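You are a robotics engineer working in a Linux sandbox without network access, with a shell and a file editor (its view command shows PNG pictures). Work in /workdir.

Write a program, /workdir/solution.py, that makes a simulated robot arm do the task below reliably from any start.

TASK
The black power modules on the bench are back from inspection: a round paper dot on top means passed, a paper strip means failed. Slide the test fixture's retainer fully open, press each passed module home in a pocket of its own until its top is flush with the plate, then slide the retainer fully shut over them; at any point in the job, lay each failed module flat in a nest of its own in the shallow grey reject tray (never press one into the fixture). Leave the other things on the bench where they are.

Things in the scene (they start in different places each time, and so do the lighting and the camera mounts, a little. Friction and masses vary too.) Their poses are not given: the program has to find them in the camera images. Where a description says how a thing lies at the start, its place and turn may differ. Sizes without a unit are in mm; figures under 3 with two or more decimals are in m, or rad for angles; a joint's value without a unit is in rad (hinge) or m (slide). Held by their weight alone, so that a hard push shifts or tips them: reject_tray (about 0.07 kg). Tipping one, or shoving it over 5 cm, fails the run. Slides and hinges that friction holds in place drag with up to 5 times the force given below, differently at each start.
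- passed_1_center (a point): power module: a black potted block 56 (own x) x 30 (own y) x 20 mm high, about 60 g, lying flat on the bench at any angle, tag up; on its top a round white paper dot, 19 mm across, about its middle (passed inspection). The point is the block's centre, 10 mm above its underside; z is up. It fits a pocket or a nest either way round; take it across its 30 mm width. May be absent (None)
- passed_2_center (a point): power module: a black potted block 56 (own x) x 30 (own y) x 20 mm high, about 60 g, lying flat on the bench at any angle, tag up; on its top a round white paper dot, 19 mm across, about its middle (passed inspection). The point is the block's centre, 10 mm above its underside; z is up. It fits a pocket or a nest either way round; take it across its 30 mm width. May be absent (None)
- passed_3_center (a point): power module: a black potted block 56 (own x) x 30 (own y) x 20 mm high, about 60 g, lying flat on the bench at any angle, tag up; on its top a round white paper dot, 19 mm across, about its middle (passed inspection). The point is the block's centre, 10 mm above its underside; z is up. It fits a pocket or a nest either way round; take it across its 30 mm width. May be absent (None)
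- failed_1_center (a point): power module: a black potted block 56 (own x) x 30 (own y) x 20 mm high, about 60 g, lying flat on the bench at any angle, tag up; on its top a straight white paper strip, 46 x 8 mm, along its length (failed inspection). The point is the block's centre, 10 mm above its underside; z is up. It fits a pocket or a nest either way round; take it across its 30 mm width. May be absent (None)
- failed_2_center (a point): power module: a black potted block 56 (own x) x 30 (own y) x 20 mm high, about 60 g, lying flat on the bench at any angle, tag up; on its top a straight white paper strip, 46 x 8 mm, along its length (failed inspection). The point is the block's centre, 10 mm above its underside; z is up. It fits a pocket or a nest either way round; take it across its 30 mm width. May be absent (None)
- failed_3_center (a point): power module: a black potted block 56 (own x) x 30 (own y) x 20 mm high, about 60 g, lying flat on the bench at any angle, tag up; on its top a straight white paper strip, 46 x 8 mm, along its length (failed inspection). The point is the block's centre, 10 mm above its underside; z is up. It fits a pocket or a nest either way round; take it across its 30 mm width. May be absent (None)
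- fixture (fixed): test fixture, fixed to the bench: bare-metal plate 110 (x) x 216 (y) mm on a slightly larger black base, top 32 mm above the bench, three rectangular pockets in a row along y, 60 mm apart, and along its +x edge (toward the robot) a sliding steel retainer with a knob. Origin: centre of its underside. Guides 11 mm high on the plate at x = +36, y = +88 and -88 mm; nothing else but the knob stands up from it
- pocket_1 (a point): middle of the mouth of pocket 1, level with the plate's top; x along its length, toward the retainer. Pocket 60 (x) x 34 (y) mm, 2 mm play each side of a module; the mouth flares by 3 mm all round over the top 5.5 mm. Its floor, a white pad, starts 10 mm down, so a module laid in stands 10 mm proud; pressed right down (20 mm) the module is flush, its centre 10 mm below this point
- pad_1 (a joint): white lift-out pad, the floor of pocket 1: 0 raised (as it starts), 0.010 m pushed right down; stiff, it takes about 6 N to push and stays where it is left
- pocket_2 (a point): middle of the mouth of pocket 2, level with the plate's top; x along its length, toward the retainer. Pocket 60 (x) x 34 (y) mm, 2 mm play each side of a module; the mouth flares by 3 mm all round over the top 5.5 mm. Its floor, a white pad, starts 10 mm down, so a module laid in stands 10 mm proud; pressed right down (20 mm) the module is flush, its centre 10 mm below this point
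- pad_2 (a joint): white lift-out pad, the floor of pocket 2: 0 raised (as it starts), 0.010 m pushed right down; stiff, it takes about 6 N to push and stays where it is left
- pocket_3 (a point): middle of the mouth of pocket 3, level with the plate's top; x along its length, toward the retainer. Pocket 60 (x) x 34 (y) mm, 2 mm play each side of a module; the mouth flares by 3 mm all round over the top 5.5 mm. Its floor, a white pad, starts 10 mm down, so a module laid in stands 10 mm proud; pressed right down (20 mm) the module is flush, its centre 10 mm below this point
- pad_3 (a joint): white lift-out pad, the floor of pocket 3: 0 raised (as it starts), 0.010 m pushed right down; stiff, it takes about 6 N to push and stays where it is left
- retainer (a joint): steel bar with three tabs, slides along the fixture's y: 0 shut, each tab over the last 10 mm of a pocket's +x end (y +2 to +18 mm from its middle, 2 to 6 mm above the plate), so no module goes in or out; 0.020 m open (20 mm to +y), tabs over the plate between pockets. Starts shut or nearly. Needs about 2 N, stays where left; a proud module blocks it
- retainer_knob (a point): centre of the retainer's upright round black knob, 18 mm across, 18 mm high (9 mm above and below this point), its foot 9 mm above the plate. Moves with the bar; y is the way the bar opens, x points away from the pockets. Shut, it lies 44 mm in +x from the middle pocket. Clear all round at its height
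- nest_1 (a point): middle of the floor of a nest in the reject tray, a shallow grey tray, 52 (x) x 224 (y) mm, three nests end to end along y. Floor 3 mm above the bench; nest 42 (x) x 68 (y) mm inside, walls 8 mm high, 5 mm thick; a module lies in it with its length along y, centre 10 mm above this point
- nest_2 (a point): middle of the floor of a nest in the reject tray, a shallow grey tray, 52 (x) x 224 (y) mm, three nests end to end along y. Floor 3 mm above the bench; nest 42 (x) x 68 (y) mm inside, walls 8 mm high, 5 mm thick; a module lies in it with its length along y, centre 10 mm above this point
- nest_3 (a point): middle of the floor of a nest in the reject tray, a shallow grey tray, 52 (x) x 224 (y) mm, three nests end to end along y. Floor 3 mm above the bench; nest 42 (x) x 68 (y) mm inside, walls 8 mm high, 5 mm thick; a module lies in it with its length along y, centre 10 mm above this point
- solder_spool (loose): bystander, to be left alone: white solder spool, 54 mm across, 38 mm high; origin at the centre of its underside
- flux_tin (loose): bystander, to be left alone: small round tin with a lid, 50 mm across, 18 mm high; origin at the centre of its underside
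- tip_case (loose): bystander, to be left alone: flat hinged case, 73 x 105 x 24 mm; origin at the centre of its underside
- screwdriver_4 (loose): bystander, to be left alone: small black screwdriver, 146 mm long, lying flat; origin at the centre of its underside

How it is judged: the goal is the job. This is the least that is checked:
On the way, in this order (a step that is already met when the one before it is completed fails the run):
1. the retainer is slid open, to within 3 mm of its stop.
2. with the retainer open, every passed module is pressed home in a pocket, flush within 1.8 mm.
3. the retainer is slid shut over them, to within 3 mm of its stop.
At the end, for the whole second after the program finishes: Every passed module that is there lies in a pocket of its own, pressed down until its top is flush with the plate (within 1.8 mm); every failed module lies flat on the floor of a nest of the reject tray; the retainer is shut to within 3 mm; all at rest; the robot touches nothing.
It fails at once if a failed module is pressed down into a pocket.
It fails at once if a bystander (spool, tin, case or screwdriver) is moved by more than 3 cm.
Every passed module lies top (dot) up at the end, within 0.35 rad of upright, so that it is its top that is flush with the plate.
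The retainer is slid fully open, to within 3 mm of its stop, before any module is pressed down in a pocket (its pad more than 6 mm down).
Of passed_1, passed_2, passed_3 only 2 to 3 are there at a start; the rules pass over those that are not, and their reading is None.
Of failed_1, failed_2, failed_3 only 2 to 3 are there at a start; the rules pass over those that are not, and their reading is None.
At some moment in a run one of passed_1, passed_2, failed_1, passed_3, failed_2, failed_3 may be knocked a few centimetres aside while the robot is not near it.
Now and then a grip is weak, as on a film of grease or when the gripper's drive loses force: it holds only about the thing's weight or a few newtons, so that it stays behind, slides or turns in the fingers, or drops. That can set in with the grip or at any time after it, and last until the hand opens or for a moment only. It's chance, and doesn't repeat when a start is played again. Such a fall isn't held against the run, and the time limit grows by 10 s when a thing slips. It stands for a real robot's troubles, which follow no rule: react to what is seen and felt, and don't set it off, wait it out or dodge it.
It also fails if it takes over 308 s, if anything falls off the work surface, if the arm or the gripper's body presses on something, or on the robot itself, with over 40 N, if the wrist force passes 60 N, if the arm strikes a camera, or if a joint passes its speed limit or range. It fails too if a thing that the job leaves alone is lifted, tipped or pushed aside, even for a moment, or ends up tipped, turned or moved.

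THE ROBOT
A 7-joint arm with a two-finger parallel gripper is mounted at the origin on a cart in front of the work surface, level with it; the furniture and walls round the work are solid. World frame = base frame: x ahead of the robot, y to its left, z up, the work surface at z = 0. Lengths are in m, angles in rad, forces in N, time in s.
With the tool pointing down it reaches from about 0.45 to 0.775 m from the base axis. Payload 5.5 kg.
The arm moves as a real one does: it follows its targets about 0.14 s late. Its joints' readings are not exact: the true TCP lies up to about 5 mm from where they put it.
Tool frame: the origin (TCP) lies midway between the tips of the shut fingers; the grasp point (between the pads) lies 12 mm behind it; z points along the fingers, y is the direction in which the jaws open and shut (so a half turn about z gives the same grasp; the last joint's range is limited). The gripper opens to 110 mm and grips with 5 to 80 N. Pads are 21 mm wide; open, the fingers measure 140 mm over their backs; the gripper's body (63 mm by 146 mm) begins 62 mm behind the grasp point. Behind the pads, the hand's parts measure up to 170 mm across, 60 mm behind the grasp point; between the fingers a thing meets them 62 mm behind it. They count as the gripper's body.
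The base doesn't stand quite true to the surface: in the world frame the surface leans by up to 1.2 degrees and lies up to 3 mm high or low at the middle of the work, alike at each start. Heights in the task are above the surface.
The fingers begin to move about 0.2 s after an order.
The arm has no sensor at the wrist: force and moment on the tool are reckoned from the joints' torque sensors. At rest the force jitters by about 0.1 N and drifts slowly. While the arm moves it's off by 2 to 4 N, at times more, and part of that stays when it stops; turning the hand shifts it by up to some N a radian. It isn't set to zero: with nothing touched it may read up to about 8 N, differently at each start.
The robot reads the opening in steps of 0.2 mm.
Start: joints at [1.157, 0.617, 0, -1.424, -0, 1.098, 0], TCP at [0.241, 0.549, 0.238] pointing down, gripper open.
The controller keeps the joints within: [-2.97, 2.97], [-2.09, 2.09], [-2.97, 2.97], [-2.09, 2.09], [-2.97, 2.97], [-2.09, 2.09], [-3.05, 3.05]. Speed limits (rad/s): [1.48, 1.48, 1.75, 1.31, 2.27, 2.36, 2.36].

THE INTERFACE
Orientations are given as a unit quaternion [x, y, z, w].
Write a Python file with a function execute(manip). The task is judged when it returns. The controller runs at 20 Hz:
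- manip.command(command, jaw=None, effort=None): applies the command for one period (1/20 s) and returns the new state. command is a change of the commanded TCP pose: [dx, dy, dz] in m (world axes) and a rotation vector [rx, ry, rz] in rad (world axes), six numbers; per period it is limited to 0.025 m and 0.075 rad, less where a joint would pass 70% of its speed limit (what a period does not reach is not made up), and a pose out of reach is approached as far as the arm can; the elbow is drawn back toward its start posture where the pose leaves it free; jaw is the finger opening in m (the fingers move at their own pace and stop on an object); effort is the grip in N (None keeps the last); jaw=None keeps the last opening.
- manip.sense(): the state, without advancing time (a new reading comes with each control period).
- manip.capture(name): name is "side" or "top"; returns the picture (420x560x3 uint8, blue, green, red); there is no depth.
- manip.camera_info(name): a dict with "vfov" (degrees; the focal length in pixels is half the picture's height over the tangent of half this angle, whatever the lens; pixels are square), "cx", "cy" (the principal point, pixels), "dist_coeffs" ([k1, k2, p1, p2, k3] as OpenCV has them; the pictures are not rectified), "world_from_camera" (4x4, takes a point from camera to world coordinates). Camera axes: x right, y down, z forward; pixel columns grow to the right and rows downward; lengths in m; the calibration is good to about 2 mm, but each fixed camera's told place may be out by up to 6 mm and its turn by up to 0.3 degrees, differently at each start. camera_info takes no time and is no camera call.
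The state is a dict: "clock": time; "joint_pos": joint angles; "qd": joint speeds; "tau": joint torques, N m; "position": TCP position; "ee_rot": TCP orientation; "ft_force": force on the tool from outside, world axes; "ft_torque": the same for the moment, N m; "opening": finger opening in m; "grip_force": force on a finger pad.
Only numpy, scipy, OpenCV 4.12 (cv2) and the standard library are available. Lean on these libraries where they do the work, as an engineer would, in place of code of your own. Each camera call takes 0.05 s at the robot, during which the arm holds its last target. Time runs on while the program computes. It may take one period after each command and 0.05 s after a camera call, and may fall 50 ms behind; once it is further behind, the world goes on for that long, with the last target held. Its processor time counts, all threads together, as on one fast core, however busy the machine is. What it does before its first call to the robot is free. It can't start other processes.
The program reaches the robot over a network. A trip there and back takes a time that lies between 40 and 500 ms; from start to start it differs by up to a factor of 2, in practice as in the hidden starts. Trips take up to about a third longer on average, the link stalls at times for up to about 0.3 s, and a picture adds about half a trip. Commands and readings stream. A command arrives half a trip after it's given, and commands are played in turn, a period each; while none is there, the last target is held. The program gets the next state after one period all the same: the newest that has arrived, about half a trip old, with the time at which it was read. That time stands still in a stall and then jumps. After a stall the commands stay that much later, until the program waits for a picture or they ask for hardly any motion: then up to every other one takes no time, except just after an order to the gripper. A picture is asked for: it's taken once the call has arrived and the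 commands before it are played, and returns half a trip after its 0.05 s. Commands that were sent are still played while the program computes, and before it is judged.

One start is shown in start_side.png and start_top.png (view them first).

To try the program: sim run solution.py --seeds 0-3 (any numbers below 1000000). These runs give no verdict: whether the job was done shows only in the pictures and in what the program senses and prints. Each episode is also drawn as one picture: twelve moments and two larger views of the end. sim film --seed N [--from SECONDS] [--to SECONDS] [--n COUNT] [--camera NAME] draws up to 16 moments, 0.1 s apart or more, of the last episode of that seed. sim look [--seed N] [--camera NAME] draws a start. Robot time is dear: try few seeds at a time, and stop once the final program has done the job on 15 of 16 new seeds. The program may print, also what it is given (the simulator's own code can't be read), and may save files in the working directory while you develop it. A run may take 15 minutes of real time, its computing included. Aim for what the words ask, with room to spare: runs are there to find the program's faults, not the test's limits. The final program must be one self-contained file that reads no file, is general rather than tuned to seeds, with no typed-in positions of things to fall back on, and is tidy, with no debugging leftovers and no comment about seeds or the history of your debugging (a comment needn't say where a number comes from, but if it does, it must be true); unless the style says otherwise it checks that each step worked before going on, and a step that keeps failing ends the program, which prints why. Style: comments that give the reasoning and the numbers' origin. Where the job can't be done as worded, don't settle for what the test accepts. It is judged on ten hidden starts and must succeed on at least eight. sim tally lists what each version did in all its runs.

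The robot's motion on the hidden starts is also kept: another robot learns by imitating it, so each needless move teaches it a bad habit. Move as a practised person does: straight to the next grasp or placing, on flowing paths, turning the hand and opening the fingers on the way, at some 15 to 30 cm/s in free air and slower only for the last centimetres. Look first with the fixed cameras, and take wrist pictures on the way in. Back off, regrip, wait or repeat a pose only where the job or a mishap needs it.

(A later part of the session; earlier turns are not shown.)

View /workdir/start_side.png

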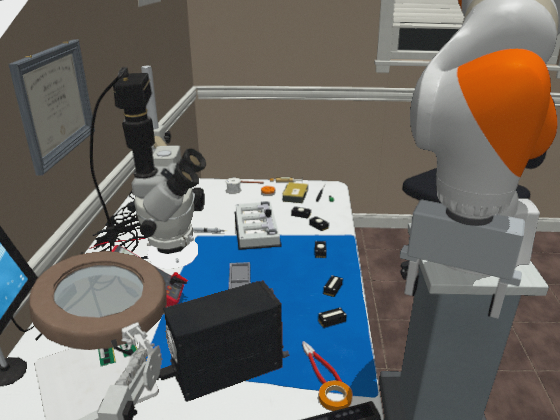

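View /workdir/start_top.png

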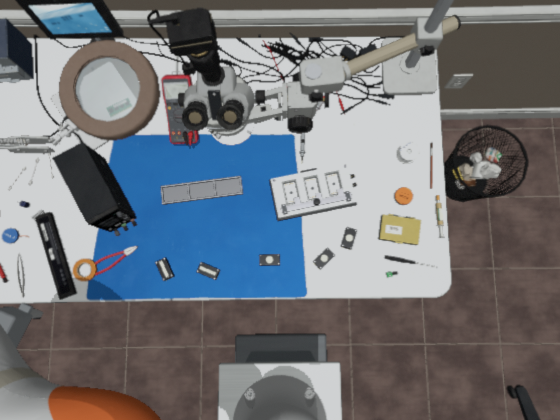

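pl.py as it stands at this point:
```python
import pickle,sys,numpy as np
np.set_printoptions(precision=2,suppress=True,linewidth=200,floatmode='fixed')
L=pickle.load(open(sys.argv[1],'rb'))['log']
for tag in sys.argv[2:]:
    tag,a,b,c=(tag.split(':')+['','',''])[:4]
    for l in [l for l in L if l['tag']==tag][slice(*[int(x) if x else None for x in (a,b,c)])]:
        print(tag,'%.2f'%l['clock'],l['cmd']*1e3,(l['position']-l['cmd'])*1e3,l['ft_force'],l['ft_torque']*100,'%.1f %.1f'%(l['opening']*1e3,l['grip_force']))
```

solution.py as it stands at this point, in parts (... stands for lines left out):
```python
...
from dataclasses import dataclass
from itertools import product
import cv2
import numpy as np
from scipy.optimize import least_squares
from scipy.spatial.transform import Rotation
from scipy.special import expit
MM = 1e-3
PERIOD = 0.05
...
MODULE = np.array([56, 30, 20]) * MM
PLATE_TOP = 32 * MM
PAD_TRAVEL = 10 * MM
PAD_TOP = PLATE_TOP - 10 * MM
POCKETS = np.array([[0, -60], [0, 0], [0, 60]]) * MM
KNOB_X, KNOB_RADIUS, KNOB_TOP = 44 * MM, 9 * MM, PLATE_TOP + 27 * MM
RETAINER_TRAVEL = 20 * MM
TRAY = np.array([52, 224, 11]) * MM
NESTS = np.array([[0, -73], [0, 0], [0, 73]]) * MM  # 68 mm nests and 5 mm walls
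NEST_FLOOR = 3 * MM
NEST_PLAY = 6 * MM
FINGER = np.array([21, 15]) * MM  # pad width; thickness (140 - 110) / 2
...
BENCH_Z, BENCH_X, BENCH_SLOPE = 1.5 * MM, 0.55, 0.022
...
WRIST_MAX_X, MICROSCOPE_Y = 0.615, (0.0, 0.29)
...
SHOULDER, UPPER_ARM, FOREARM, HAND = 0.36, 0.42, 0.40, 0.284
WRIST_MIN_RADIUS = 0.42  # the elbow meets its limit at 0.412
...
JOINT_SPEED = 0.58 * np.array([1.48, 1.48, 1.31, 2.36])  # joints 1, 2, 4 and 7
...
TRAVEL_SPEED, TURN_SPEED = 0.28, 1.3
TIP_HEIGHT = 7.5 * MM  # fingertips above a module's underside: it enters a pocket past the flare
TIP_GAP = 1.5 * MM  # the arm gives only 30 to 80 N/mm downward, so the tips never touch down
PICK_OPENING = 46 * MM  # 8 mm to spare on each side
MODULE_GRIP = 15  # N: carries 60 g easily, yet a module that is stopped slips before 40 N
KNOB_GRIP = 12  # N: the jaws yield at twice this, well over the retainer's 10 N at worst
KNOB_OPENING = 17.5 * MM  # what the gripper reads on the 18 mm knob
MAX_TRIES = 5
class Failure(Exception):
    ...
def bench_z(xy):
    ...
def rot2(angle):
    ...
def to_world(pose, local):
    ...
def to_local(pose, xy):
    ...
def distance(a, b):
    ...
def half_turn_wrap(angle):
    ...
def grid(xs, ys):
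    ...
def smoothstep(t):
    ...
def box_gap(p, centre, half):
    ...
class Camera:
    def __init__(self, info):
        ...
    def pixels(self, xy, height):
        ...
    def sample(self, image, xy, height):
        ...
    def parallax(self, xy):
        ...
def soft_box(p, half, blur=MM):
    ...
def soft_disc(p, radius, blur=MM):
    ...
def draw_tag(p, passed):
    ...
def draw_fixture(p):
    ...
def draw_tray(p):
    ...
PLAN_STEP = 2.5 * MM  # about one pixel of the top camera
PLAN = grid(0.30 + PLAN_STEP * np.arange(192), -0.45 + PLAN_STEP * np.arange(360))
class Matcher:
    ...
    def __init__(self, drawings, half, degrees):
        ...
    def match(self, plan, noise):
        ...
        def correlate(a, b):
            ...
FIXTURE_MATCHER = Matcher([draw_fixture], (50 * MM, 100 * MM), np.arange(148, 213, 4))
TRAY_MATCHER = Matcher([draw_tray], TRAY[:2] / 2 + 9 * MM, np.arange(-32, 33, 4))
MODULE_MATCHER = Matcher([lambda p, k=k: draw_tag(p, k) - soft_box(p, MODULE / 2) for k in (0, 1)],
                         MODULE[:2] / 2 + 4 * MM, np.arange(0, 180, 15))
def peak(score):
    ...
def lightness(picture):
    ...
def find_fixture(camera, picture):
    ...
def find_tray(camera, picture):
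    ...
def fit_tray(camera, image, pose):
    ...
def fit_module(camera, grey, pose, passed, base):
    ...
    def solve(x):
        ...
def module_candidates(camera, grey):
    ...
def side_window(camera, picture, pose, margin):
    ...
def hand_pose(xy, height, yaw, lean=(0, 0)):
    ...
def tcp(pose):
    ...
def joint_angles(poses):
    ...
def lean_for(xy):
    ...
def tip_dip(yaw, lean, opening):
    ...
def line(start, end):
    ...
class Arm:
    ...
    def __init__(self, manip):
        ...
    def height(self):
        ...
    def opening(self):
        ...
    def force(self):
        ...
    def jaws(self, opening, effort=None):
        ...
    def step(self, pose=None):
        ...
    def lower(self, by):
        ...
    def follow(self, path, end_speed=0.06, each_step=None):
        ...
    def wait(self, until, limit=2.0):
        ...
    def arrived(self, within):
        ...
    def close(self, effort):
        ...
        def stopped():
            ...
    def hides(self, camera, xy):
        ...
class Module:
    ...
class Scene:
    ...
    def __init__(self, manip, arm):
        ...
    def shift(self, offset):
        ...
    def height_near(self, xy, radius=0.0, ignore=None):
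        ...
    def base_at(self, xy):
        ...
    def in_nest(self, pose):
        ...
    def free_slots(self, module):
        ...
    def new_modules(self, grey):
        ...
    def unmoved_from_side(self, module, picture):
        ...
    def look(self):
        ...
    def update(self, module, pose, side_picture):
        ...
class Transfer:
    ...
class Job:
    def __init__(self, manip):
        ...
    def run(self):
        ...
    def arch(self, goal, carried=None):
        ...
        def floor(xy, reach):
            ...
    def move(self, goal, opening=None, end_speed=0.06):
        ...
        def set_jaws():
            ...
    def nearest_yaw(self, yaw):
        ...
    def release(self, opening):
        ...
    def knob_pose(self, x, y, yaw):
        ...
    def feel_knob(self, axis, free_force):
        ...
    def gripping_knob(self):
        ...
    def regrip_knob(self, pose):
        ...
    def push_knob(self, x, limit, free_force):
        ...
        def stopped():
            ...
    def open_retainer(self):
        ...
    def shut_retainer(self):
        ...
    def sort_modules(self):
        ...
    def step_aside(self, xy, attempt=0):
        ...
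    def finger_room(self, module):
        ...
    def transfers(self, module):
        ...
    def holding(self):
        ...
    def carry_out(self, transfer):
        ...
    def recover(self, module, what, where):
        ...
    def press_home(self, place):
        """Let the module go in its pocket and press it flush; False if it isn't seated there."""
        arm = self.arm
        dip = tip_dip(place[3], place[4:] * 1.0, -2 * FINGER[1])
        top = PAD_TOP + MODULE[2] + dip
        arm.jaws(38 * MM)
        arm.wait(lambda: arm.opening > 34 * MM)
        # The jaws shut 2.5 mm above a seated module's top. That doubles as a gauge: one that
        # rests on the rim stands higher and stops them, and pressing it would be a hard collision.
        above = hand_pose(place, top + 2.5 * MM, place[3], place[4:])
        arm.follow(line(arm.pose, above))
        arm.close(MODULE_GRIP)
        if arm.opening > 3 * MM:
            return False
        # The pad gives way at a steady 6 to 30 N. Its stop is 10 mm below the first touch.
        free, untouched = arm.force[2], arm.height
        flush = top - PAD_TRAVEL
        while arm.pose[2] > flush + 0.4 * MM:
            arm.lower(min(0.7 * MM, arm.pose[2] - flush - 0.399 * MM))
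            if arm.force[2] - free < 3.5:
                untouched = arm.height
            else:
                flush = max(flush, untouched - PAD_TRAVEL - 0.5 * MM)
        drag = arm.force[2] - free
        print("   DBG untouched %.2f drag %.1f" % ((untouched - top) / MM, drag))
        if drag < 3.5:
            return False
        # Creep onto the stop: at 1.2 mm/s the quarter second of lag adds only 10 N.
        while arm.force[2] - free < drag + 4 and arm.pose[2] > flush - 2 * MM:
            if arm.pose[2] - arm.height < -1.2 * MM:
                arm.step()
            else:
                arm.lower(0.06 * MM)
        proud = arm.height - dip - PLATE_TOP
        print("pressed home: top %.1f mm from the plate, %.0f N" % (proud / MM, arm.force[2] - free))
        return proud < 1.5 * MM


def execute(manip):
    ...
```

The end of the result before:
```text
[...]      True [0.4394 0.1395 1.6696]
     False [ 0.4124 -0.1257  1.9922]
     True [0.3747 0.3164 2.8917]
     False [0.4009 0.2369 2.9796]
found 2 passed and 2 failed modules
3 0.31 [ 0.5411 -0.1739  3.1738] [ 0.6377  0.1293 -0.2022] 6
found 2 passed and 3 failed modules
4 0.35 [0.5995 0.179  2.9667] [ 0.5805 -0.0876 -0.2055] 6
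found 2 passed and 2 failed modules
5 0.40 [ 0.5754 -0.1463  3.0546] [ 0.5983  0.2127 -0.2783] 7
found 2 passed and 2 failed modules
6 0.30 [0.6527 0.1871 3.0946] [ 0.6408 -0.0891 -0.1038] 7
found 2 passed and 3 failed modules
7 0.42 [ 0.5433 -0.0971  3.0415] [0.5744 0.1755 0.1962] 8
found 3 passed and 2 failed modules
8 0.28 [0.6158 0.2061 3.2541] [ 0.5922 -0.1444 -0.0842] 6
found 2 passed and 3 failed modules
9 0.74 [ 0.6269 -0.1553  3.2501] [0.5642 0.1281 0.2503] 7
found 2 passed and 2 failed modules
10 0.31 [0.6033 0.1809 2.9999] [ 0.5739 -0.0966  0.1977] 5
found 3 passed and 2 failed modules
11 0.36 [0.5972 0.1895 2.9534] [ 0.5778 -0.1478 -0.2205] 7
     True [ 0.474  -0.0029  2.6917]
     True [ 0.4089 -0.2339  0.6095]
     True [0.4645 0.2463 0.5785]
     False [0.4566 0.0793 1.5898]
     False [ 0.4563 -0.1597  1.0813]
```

```bash
cd /workdir; sed -i 's/tip_dip(place\[3\], place\[4:\] \* 1.0, -2 \* FINGER\[1\])/tip_dip(place[3], place[4:], 0)/' solution.py
cat > go.sh <<'E'
cat solution.py devtail.py $2 > dev.py; sim run dev.py --seeds $1 | tee last.txt | grep -v drawn
python3 - <<'P'
import re,os
for s,k in re.findall(r'seed (\d+):(?:.*\n)+?\s+KEY (\d+)',open('last.txt').read()):
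    if os.path.exists(f'data/r_{k}.pkl'): os.rename(f'data/r_{k}.pkl',f'data/run{s}.pkl')
P
grep drawn last.txt | awk '{print $NF}' | xargs
E
bash go.sh 0-2
```

```text
seed 0: ran (42.98 s, 0.2 s of it while the program computed)
  peaks (forces smoothed over 0.04 s; joint_speed as a share of its limit): {'wrist_N': 33.74, 'joint_speed': 0.57}
  printed:
    KEY 333625
    0.0 found 2 passed and 3 failed modules
    5.9 retainer open; the camera is off by 2.7, 1.3 mm
    6.3   -> F pick [0.488 0.186 0.008 1.582 0.    0.   ] place [ 0.594 -0.01   0.012  1.694  0.    -0.   ] open 46
    10.4   -> F pick [ 0.48  -0.174  0.008  0.646  0.     0.   ] place [ 0.612 -0.155  0.012  1.694  0.    -0.   ] open 46
    13.9      upd F placed [1.9 0. ] 0.6 deg
    14.3   -> F pick [0.453 0.341 0.008 2.242 0.    0.   ] place [ 0.603 -0.083  0.012  1.694  0.    -0.   ] open 46
    20.3   -> P pick [0.422 0.133 0.008 3.435 0.    0.   ] place [0.605 0.144 0.034 2.945 0.    0.   ] open 46
    26.8    DBG untouched 0.76 drag 11.4
    28.7 pressed home: top -0.2 mm from the plate, 18 N
    28.7      upd F placed [2.3 1. ] -0.1 deg
    28.7      upd F placed [1.2 0.7] -0.6 deg
    28.7   -> P pick [ 4.500e-01  2.700e-02  8.000e-03  4.353e+00 -1.000e-03 -6.000e-03] place [ 0.617  0.202  0.034  2.945 -0.006  0.   ] open 46
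    36.0    DBG untouched 0.54 drag 12.5
    37.5 pressed home: top -0.2 mm from the plate, 17 N
    40.9 retainer shut, -0.5 mm from where its stop should be
    41.6 job done
seed 1: stopped at 5.31 s: the force at the wrist passed 60 N (5.31 s, 0.18 s of it while the program computed)
  peaks (forces smoothed over 0.04 s; joint_speed as a share of its limit): {'wrist_N': 62.4, 'joint_speed': 0.46}
  printed:
    KEY 333479
    0.0 found 2 passed and 3 failed modules
seed 2: ran (52.63 s, 0.17 s of it while the program computed)
  peaks (forces smoothed over 0.04 s; joint_speed as a share of its limit): {'wrist_N': 29.2, 'joint_speed': 0.57}
  printed:
    KEY 319253
    0.0 found 3 passed and 3 failed modules
    5.9 retainer open; the camera is off by 3.2, 2.9 mm
    5.9      upd F loose [ 2.2 -0.9] 0.5 deg
    6.2   -> F pick [ 0.433 -0.026  0.008  3.757  0.     0.   ] place [ 0.626 -0.108  0.012  4.444  0.    -0.   ] open 46
    9.9   -> F pick [ 0.409 -0.126  0.008  5.143  0.     0.   ] place [ 0.607 -0.178  0.012  4.444  0.    -0.   ] open 46
    13.8   -> F pick [0.397 0.235 0.008 2.98  0.    0.   ] place [ 0.588 -0.248  0.012  1.303  0.    -0.   ] open 46
    19.8   -> P pick [ 0.446 -0.206  0.008  2.609  0.     0.   ] place [0.568 0.052 0.034 2.977 0.    0.   ] open 46
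    25.6    DBG untouched 0.44 drag 11.5
    26.9 pressed home: top -0.2 mm from the plate, 16 N
    26.9      upd F placed [1.5 0.6] 3.1 deg
    26.9      upd F placed [-0.8  1.3] 0.4 deg
    26.9      upd F placed [ 0.3 -0.3] 0.5 deg
    26.9   -> P pick [0.436 0.137 0.008 1.67  0.    0.   ] place [0.578 0.111 0.034 2.977 0.    0.   ] open 46
    29.9 the module slipped out: looking for it
    30.4      ASIDE (array([0.43572662, 0.13708813, 0.02636054]),)
    31.9      upd P loose [-0.5 -0.4] -0.5 deg
    31.9   -> P pick [0.436 0.137 0.008 1.661 0.    0.   ] place [0.578 0.111 0.034 2.977 0.    0.   ] open 46
    38.4    DBG untouched 0.20 drag 7.9
    39.7 pressed home: top -0.2 mm from the plate, 13 N
    39.7   -> P pick [0.371 0.314 0.008 2.892 0.    0.   ] place [0.587 0.17  0.034 2.977 0.    0.   ] open 46
    46.2    DBG untouched 0.21 drag 11.8
    47.4 pressed home: top -0.1 mm from the plate, 17 N
    50.6 retainer shut, -0.4 mm from where its stop should be
    51.3 job done
3 run
/workdir/pics/film_25_0.png /workdir/pics/film_25_1.png /workdir/pics/film_25_2.png
```

```bash
cd /workdir; cat > pl.py <<'E'
import pickle,sys,numpy as np
np.set_printoptions(precision=1,suppress=True,linewidth=200,floatmode='fixed')
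def read(seed):
    f=open(f'data/run{seed}.pkl','rb');o=[]
    while True:
        try:o.append(pickle.load(f))
        except Exception: return o
if __name__=='__main__':
    a,b=map(float,sys.argv[2:4]); n=int(sys.argv[4]) if len(sys.argv)>4 else 1
    for i,r in enumerate(read(sys.argv[1])):
        if r[0]=='s' and a<=r[1]['clock']<=b and (i%n==0 or r[1]['jaw'] is not None):
            l=r[1];p=l['position']*1e3;print('%.2f'%l['clock'],p[:2],'h %.1f'%(p[2]-1.5-.022*(p[0]-550)),'d',l['d'][:3]*1e3,'%.3f'%l['d'][5],'F',l['ft_force'],'o %.1f g %.1f'%(l['opening']*1e3,l['grip_force']),l['jaw'] if l['jaw'] is not None else '')
        if r[0]=='pic' and a<=r[2]<=b: print('   pic',r[1])
E
python3 pl.py 1 3 6; python3 pl.py 2 28.8 30.5
```

View /workdir/pics/film_25_2.png

```text
3.00 [481.2 -18.8] h 140.0 d [  5.0 -12.4  -3.9] 0.010 F [ 0.8 -0.5 -0.9] o 55.9 g 0.0 
3.06 [487.2 -33.5] h 136.5 d [  5.0 -12.3  -4.3] 0.010 F [1.7 0.9 0.9] o 55.9 g 0.0 
3.11 [492.3 -46.1] h 133.2 d [  4.9 -12.1  -4.8] 0.010 F [ 0.8  0.4 -1.1] o 55.9 g 0.0 
3.16 [497.4 -58.6] h 129.7 d [  4.8 -11.9  -5.4] 0.010 F [ 2.4  0.2 -0.8] o 55.9 g 0.0 
3.21 [502.5 -71.0] h 125.9 d [  4.7 -11.5  -6.3] 0.010 F [ 2.3 -0.5  0.3] o 55.9 g 0.0 
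3.26 [507.5 -83.4] h 121.7 d [  4.1 -10.2  -7.1] 0.009 F [ 2.3  0.1 -1.0] o 55.9 g 0.0 
3.31 [512.4 -95.6] h 117.1 d [ 3.3 -8.0 -7.7] 0.007 F [0.2 0.2 0.2] o 55.9 g 0.0 
3.36 [ 517.3 -107.5] h 111.8 d [ 2.3 -5.6 -8.2] 0.005 F [0.6 0.9 0.3] o 55.9 g 0.0 
3.41 [ 522.0 -119.0] h 105.9 d [ 1.1 -2.7 -8.1] 0.002 F [ 1.6 -0.3  1.4] o 55.9 g 0.0 
3.46 [ 526.1 -129.5] h 99.1 d [ 0.2 -0.5 -7.2] 0.000 F [ 1.9 -1.3  1.7] o 55.9 g 0.0 
3.51 [ 529.6 -138.4] h 91.8 d [ 0.0  0.0 -5.7] 0.000 F [ 3.4  0.1 -1.1] o 55.9 g 0.0 
3.56 [ 532.2 -145.1] h 84.0 d [ 0.0 -0.0 -4.2] 0.000 F [ 4.0 -0.3 -1.5] o 55.9 g 0.0 
3.61 [ 533.8 -149.4] h 76.1 d [ 0.0  0.0 -3.1] 0.000 F [ 3.7 -0.6 -1.9] o 55.9 g 0.0 
3.66 [ 534.6 -151.6] h 68.9 d [ 0.0  0.0 -3.0] 0.000 F [ 2.1 -0.5 -2.3] o 55.9 g 0.0 
3.71 [ 535.0 -152.7] h 62.6 d [ 0.0  0.0 -2.0] 0.000 F [ 2.2  0.5 -3.4] o 55.9 g 0.0 
3.76 [ 535.1 -153.1] h 57.6 d [ 0.0  0.0 -1.0] 0.000 F [ 1.6  1.9 -4.0] o 55.9 g 0.0 
3.81 [ 535.2 -153.3] h 53.6 d [0.0 0.0 0.0] 0.000 F [ 0.9  2.4 -3.5] o 55.9 g 0.0 0.0
3.86 [ 535.2 -153.3] h 50.3 d [0.0 0.0 0.0] 0.000 F [ 1.0  1.7 -2.8] o 55.9 g 0.0 
3.91 [ 535.2 -153.4] h 47.9 d [0.0 0.0 0.0] 0.000 F [ 0.9  1.6 -1.6] o 55.9 g 0.0 
3.96 [ 535.2 -153.4] h 46.4 d [0.0 0.0 0.0] 0.000 F [ 1.2  1.6 -1.2] o 55.9 g 0.0 
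4.01 [ 535.3 -153.4] h 45.6 d [0.0 0.0 0.0] 0.000 F [ 0.8  1.5 -1.1] o 55.9 g 0.0 
4.06 [ 535.3 -153.4] h 45.3 d [0.0 0.0 0.0] 0.000 F [ 0.7  1.6 -1.0] o 55.5 g 0.0 
4.11 [ 535.3 -153.4] h 45.1 d [0.0 0.0 0.0] 0.000 F [ 1.0  1.9 -1.2] o 44.3 g 0.0 
4.16 [ 535.3 -153.5] h 45.1 d [0.0 0.0 0.0] 0.000 F [ 0.8  1.8 -1.2] o 26.8 g 0.0 
4.21 [ 536.6 -153.3] h 45.3 d [0.0 0.0 0.0] 0.000 F [ 26.2   6.2 -13.4] o 19.0 g 10.3 
4.26 [ 537.2 -153.2] h 45.3 d [0.0 0.0 0.0] 0.000 F [ 25.0   5.0 -13.9] o 17.7 g 9.8 
4.31 [ 537.3 -153.1] h 45.3 d [0.0 0.0 0.0] 0.000 F [ 24.6   5.1 -13.7] o 17.5 g 9.8 
4.36 [ 537.3 -153.1] h 45.3 d [ 0.1 -0.5  0.0] -0.030 F [ 24.5   5.1 -13.6] o 17.5 g 9.8 
4.41 [ 537.3 -153.2] h 45.3 d [ 0.2 -0.4  0.0] -0.035 F [ 24.5   5.0 -13.6] o 17.5 g 9.8 
4.46 [ 537.3 -153.2] h 45.3 d [ 0.3 -0.4  0.0] -0.040 F [ 24.4   5.0 -13.5] o 17.5 g 9.8 
4.50 [ 537.3 -153.1] h 45.3 d [ 0.4 -0.4  0.0] -0.044 F [ 24.2   7.4 -12.9] o 17.7 g 10.6 
4.56 [ 537.4 -153.3] h 45.3 d [ 0.4 -0.4  0.0] -0.048 F [ 24.2   8.2 -13.0] o 17.9 g 10.7 
4.61 [ 537.5 -153.7] h 45.3 d [ 0.4 -0.4  0.0] -0.052 F [ 23.7   7.5 -11.5] o 18.4 g 10.7 
4.66 [ 537.8 -154.1] h 45.3 d [ 0.3 -0.4  0.0] -0.055 F [ 23.6   7.0 -11.9] o 18.6 g 10.8 
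4.71 [ 538.1 -154.5] h 45.3 d [ 0.3 -0.4  0.0] -0.058 F [ 24.5   7.6 -12.9] o 19.0 g 10.9 
4.76 [ 538.4 -154.9] h 45.3 d [ 0.2 -0.5  0.0] -0.061 F [ 24.7   7.6 -11.3] o 19.6 g 11.0 
4.81 [ 538.8 -155.3] h 45.3 d [ 0.1 -0.5  0.0] -0.063 F [ 26.1   7.9 -11.3] o 20.0 g 11.2 
4.86 [ 539.2 -155.7] h 45.3 d [ 0.1 -0.5  0.0] -0.065 F [ 26.9   6.2 -11.2] o 20.9 g 11.4 
4.91 [ 539.5 -156.2] h 45.3 d [ 0.1 -0.5  0.0] -0.066 F [ 26.1   5.9 -12.2] o 21.9 g 11.6 
4.96 [ 539.8 -156.6] h 45.3 d [ 0.1 -0.5  0.0] -0.067 F [ 27.3   5.3 -13.9] o 23.2 g 11.9 
5.01 [ 540.0 -157.0] h 45.3 d [ 0.1 -0.5  0.0] -0.067 F [ 28.0   5.5 -14.2] o 24.7 g 12.3 
5.06 [ 540.2 -157.5] h 45.3 d [ 0.1 -0.5  0.0] -0.068 F [ 28.4   6.7 -15.1] o 26.6 g 12.8 
5.11 [ 540.3 -157.9] h 45.3 d [ 0.1 -0.5  0.0] -0.067 F [ 29.9   7.5 -14.9] o 28.9 g 13.4 
5.16 [ 540.5 -158.4] h 45.3 d [ 0.1 -0.5  0.0] -0.067 F [ 31.5   8.1 -15.6] o 31.4 g 14.1 
5.21 [ 540.7 -158.8] h 45.3 d [ 0.1 -0.5  0.0] -0.066 F [ 34.0   8.5 -17.9] o 34.2 g 14.9 
5.26 [ 541.1 -158.9] h 45.3 d [ 0.1 -0.5  0.0] -0.065 F [ 45.8  24.7 -22.8] o 35.4 g 25.1 
28.82 [443.3 132.7] h 45.9 d [ 0.0  0.0 -4.1] 0.000 F [-2.6  1.0  0.9] o 46.0 g 0.0 
28.87 [439.6 135.2] h 39.3 d [ 0.0  0.0 -3.0] 0.000 F [-2.5  1.6 -1.4] o 46.0 g 0.0 
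28.92 [437.5 136.3] h 32.5 d [ 0.0  0.0 -2.9] 0.000 F [-3.8  1.6 -3.4] o 46.0 g 0.0 
28.97 [436.6 136.8] h 26.4 d [ 0.0  0.0 -2.0] 0.000 F [-4.1  0.9 -4.1] o 46.0 g 0.0 
29.02 [436.1 137.0] h 21.2 d [ 0.0  0.0 -1.0] 0.000 F [-3.7 -0.1 -4.2] o 46.0 g 0.0 
29.07 [435.8 137.0] h 17.1 d [0.0 0.0 0.0] 0.000 F [-3.1 -0.5 -3.8] o 46.0 g 0.0 0.0
29.12 [435.8 137.1] h 13.2 d [0.0 0.0 0.0] 0.000 F [-3.0 -1.3 -3.4] o 46.0 g 0.0 
29.18 [435.7 137.1] h 10.7 d [0.0 0.0 0.0] 0.000 F [-2.9 -1.8 -2.9] o 46.0 g 0.0 
29.22 [435.7 137.1] h 9.3 d [0.0 0.0 0.0] 0.000 F [-3.0 -2.4 -2.9] o 46.0 g 0.0 
29.27 [435.7 137.1] h 8.3 d [0.0 0.0 0.0] 0.000 F [-3.5 -1.7 -2.6] o 46.0 g 0.0 
29.32 [435.7 137.1] h 7.9 d [0.0 0.0 0.0] 0.000 F [-3.7 -1.7 -2.7] o 46.0 g 0.0 
29.38 [435.7 137.1] h 7.6 d [0.0 0.0 0.0] 0.000 F [-3.8 -1.4 -2.3] o 36.9 g 0.0 
29.42 [435.7 137.1] h 7.6 d [0.0 0.0 0.0] 0.000 F [-4.9 -2.1  2.6] o 30.0 g 15.0 
29.47 [435.7 137.1] h 7.6 d [0.0 0.0 0.0] 0.000 F [-5.1 -2.2  3.6] o 30.0 g 15.0 
29.52 [435.7 137.1] h 7.6 d [0.0 0.0 3.5] 0.000 F [-5.3 -2.3  4.0] o 30.0 g 15.0 
29.57 [435.7 137.1] h 7.6 d [0.0 0.0 5.7] 0.000 F [-5.4 -2.4  4.3] o 30.0 g 15.0 
29.62 [435.8 137.0] h 7.6 d [0.0 0.0 7.8] 0.000 F [-5.2 -3.4  4.8] o 30.0 g 15.0 
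29.67 [435.7 137.1] h 7.9 d [ 0.0  0.0 10.0] 0.000 F [-3.8 -1.3 -4.0] o 30.0 g 15.0 
29.72 [435.6 137.1] h 9.7 d [ 0.9 -0.2 12.0] 0.009 F [-3.8 -1.4 -4.9] o 30.0 g 5.5 
29.77 [435.5 137.1] h 13.5 d [ 6.2 -1.1  9.7] 0.057 F [-4.9 -1.5 -5.3] o 30.0 g 3.9 
29.82 [435.6 137.1] h 19.4 d [ 6.5 -1.2  5.3] 0.060 F [-4.2 -1.2 -5.1] o 30.0 g 3.7 
29.87 [435.7 137.1] h 27.4 d [ 6.6 -1.2  3.8] 0.060 F [-5.4 -1.2 -5.2] o 15.0 g 0.0 
29.93 [437.2 137.0] h 38.6 d [0.0 0.0 0.0] 0.000 F [-6.3 -1.1 -3.1] o 4.4 g 0.0 0.04
29.97 [440.0 136.7] h 46.3 d [0.0 0.0 0.0] 0.000 F [-5.6 -0.2 -0.3] o 1.9 g 0.0 
30.02 [444.9 135.9] h 53.9 d [0.0 0.0 0.0] 0.000 F [-5.1 -1.5 -1.2] o 0.6 g 0.0 
30.07 [450.2 134.9] h 59.2 d [0.0 0.0 0.0] 0.000 F [-0.2 -0.5 -0.6] o 0.4 g 0.0 
30.12 [453.8 134.1] h 62.6 d [0.0 0.0 0.0] 0.000 F [-0.2 -0.8 -2.2] o 0.4 g 0.0 
30.18 [455.1 133.7] h 63.8 d [0.0 0.0 0.0] 0.000 F [-1.9  0.5 -3.2] o 0.4 g 0.0 
30.22 [455.5 133.6] h 64.3 d [0.0 0.0 0.0] 0.000 F [-2.1  0.5 -3.2] o 7.4 g 0.0 
30.27 [455.8 133.5] h 64.5 d [0.0 0.0 0.0] 0.000 F [-2.7  0.3 -2.9] o 23.4 g 0.0 
30.32 [455.9 133.4] h 64.7 d [0.0 0.0 0.0] 0.000 F [-2.7  0.4 -3.0] o 34.2 g 0.0 
30.37 [455.9 133.4] h 64.7 d [0.0 0.0 0.0] 0.000 F [-2.7  0.4 -2.9] o 38.0 g 0.0 
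30.42 [455.9 133.4] h 64.8 d [-0.1 -0.7  3.4] 0.000 F [-2.8  0.4 -3.0] o 39.2 g 0.0 
30.47 [456.0 133.4] h 64.8 d [-0.3 -3.2  4.6] 0.000 F [-2.8  0.3 -3.0] o 39.7 g 0.0 0.046
```

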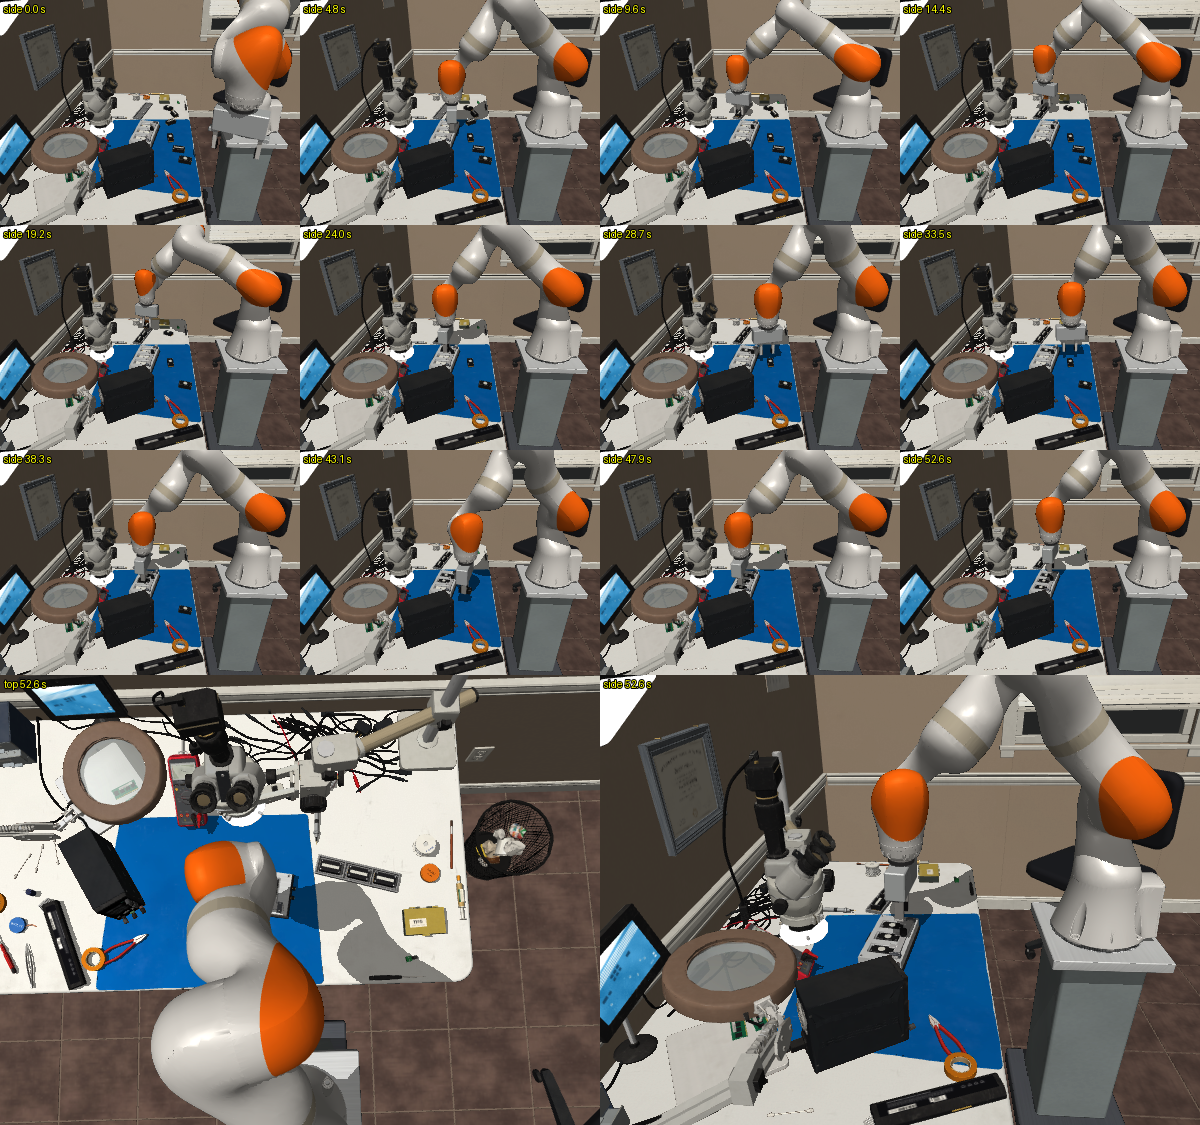

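```bash
cd /workdir; python3 - <<'E'
import pickle,numpy as np
from scipy.spatial.transform import Rotation as R
np.set_printoptions(precision=3,suppress=True)
for k,true,est in (('333625',3.47,.47),('333479',-2.4,-2.43),('319253',4.18,3.15),('334589',.27,-.25)):
    L=pickle.load(open(f'data/e1_{k}.pkl','rb'))['log']
    a=[l for l in L if l['tag']=='slide']; b=[l for l in L if l['tag']=='release']
    m=lambda X,k:np.mean([l[k] for l in X],0)
    Rm=R.from_quat(a[-1]['ee_rot']); h=a[-1]['opening']/2
    f=lambda A,B:(Rm.inv().apply(m(A,'ft_force')-m(B,'ft_force')),Rm.inv().apply(m(A,'ft_torque')-m(B,'ft_torque')),m(A,'tau')[6]-m(B,'tau')[6])
    F0=m(a[-5:],'ft_force')-m(b[-5:],'ft_force');M0=m(a[-5:],'ft_torque')-m(b[-5:],'ft_torque'); ex=Rm.apply([1,0,0]);ey=-Rm.apply([0,1,0])
    rx0=(M0[2]-h*(F0@ex))/(F0@ey)*1e3; want=rx0+true-est
    print(k,'want rx %.2f'%want)
    for A,B in((a[-5:],b[-5:]),(b[:4],b[7:11])):
        F,M,t7=f(A,B); print('   F',F,'M',M,'t7 %.3f'%t7,'rx %.2f nofric %.2f'%((M[2]+h*F[0])/F[1]*1e3,M[2]/F[1]*1e3), 'lever',M[0]/F[1],M[1]/F[0])
    print(np.array([Rm.inv().apply(l['ft_torque'])[2] for l in a[-14:]+b]))
E
```

```text
333625 want rx 3.57
   F [-4.062 20.07   8.91 ] M [-3.795 -0.799  0.074] t7 -0.071 rx 0.74 nofric 3.70 lever -0.18908545213079941 0.19669187087394857
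   F [-4.056 20.143  8.868] M [-3.811 -0.802  0.075] t7 -0.076 rx 0.77 nofric 3.73 lever -0.18920766068861586 0.19762124806244266
[-0.234 -0.214 -0.236 -0.26  -0.256 -0.236 -0.231 -0.229 -0.233 -0.236
 -0.238 -0.236 -0.234 -0.228 -0.238 -0.24  -0.226 -0.233 -0.239 -0.27
 -0.319 -0.306 -0.309 -0.31  -0.312 -0.309 -0.304]
333479 want rx -2.43
   F [  2.214  19.965 -12.72 ] M [-4.115  0.417 -0.085] t7 0.091 rx -2.66 nofric -4.27 lever -0.2061239127042589 0.18836380825997895
   F [  2.094  19.907 -12.762] M [-4.118  0.408 -0.095] t7 0.095 rx -3.23 nofric -4.75 lever -0.2068729802625176 0.19489342039835744
[-0.285 -0.309 -0.286 -0.336 -0.333 -0.334 -0.323 -0.32  -0.316 -0.314
 -0.32  -0.322 -0.316 -0.317 -0.32  -0.324 -0.328 -0.319 -0.323 -0.266
 -0.222 -0.218 -0.232 -0.232 -0.23  -0.232 -0.236]
319253 want rx 4.29
   F [-1.203 19.99   6.445] M [-3.838 -0.308  0.086] t7 -0.091 rx 3.42 nofric 4.31 lever -0.19200643993477637 0.256370805722308
   F [-1.162 19.993  6.374] M [-3.841 -0.317  0.083] t7 -0.090 rx 3.30 nofric 4.16 lever -0.19211034691870366 0.2731150721666529
[-0.022 -0.075 -0.052 -0.058 -0.068 -0.056 -0.044 -0.045 -0.042 -0.038
 -0.034 -0.033 -0.036 -0.033 -0.04  -0.04  -0.037 -0.035 -0.036 -0.11
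 -0.112 -0.121 -0.117 -0.133 -0.113 -0.125 -0.116]
334589 want rx 0.18
   F [ 1.456 19.767 -8.016] M [-4.054  0.213 -0.032] t7 0.029 rx -0.56 nofric -1.64 lever -0.2050740430360424 0.14625903538679602
   F [ 1.377 19.84  -7.939] M [-4.056  0.191 -0.028] t7 0.027 rx -0.41 nofric -1.43 lever -0.20440880841050527 0.13840966211637812
[0.037 0.036 0.032 0.007 0.028 0.017 0.014 0.008 0.003 0.003 0.003 0.003
 0.002 0.01  0.01  0.013 0.007 0.001 0.011 0.022 0.037 0.033 0.045 0.036
 0.031 0.039 0.032]
```

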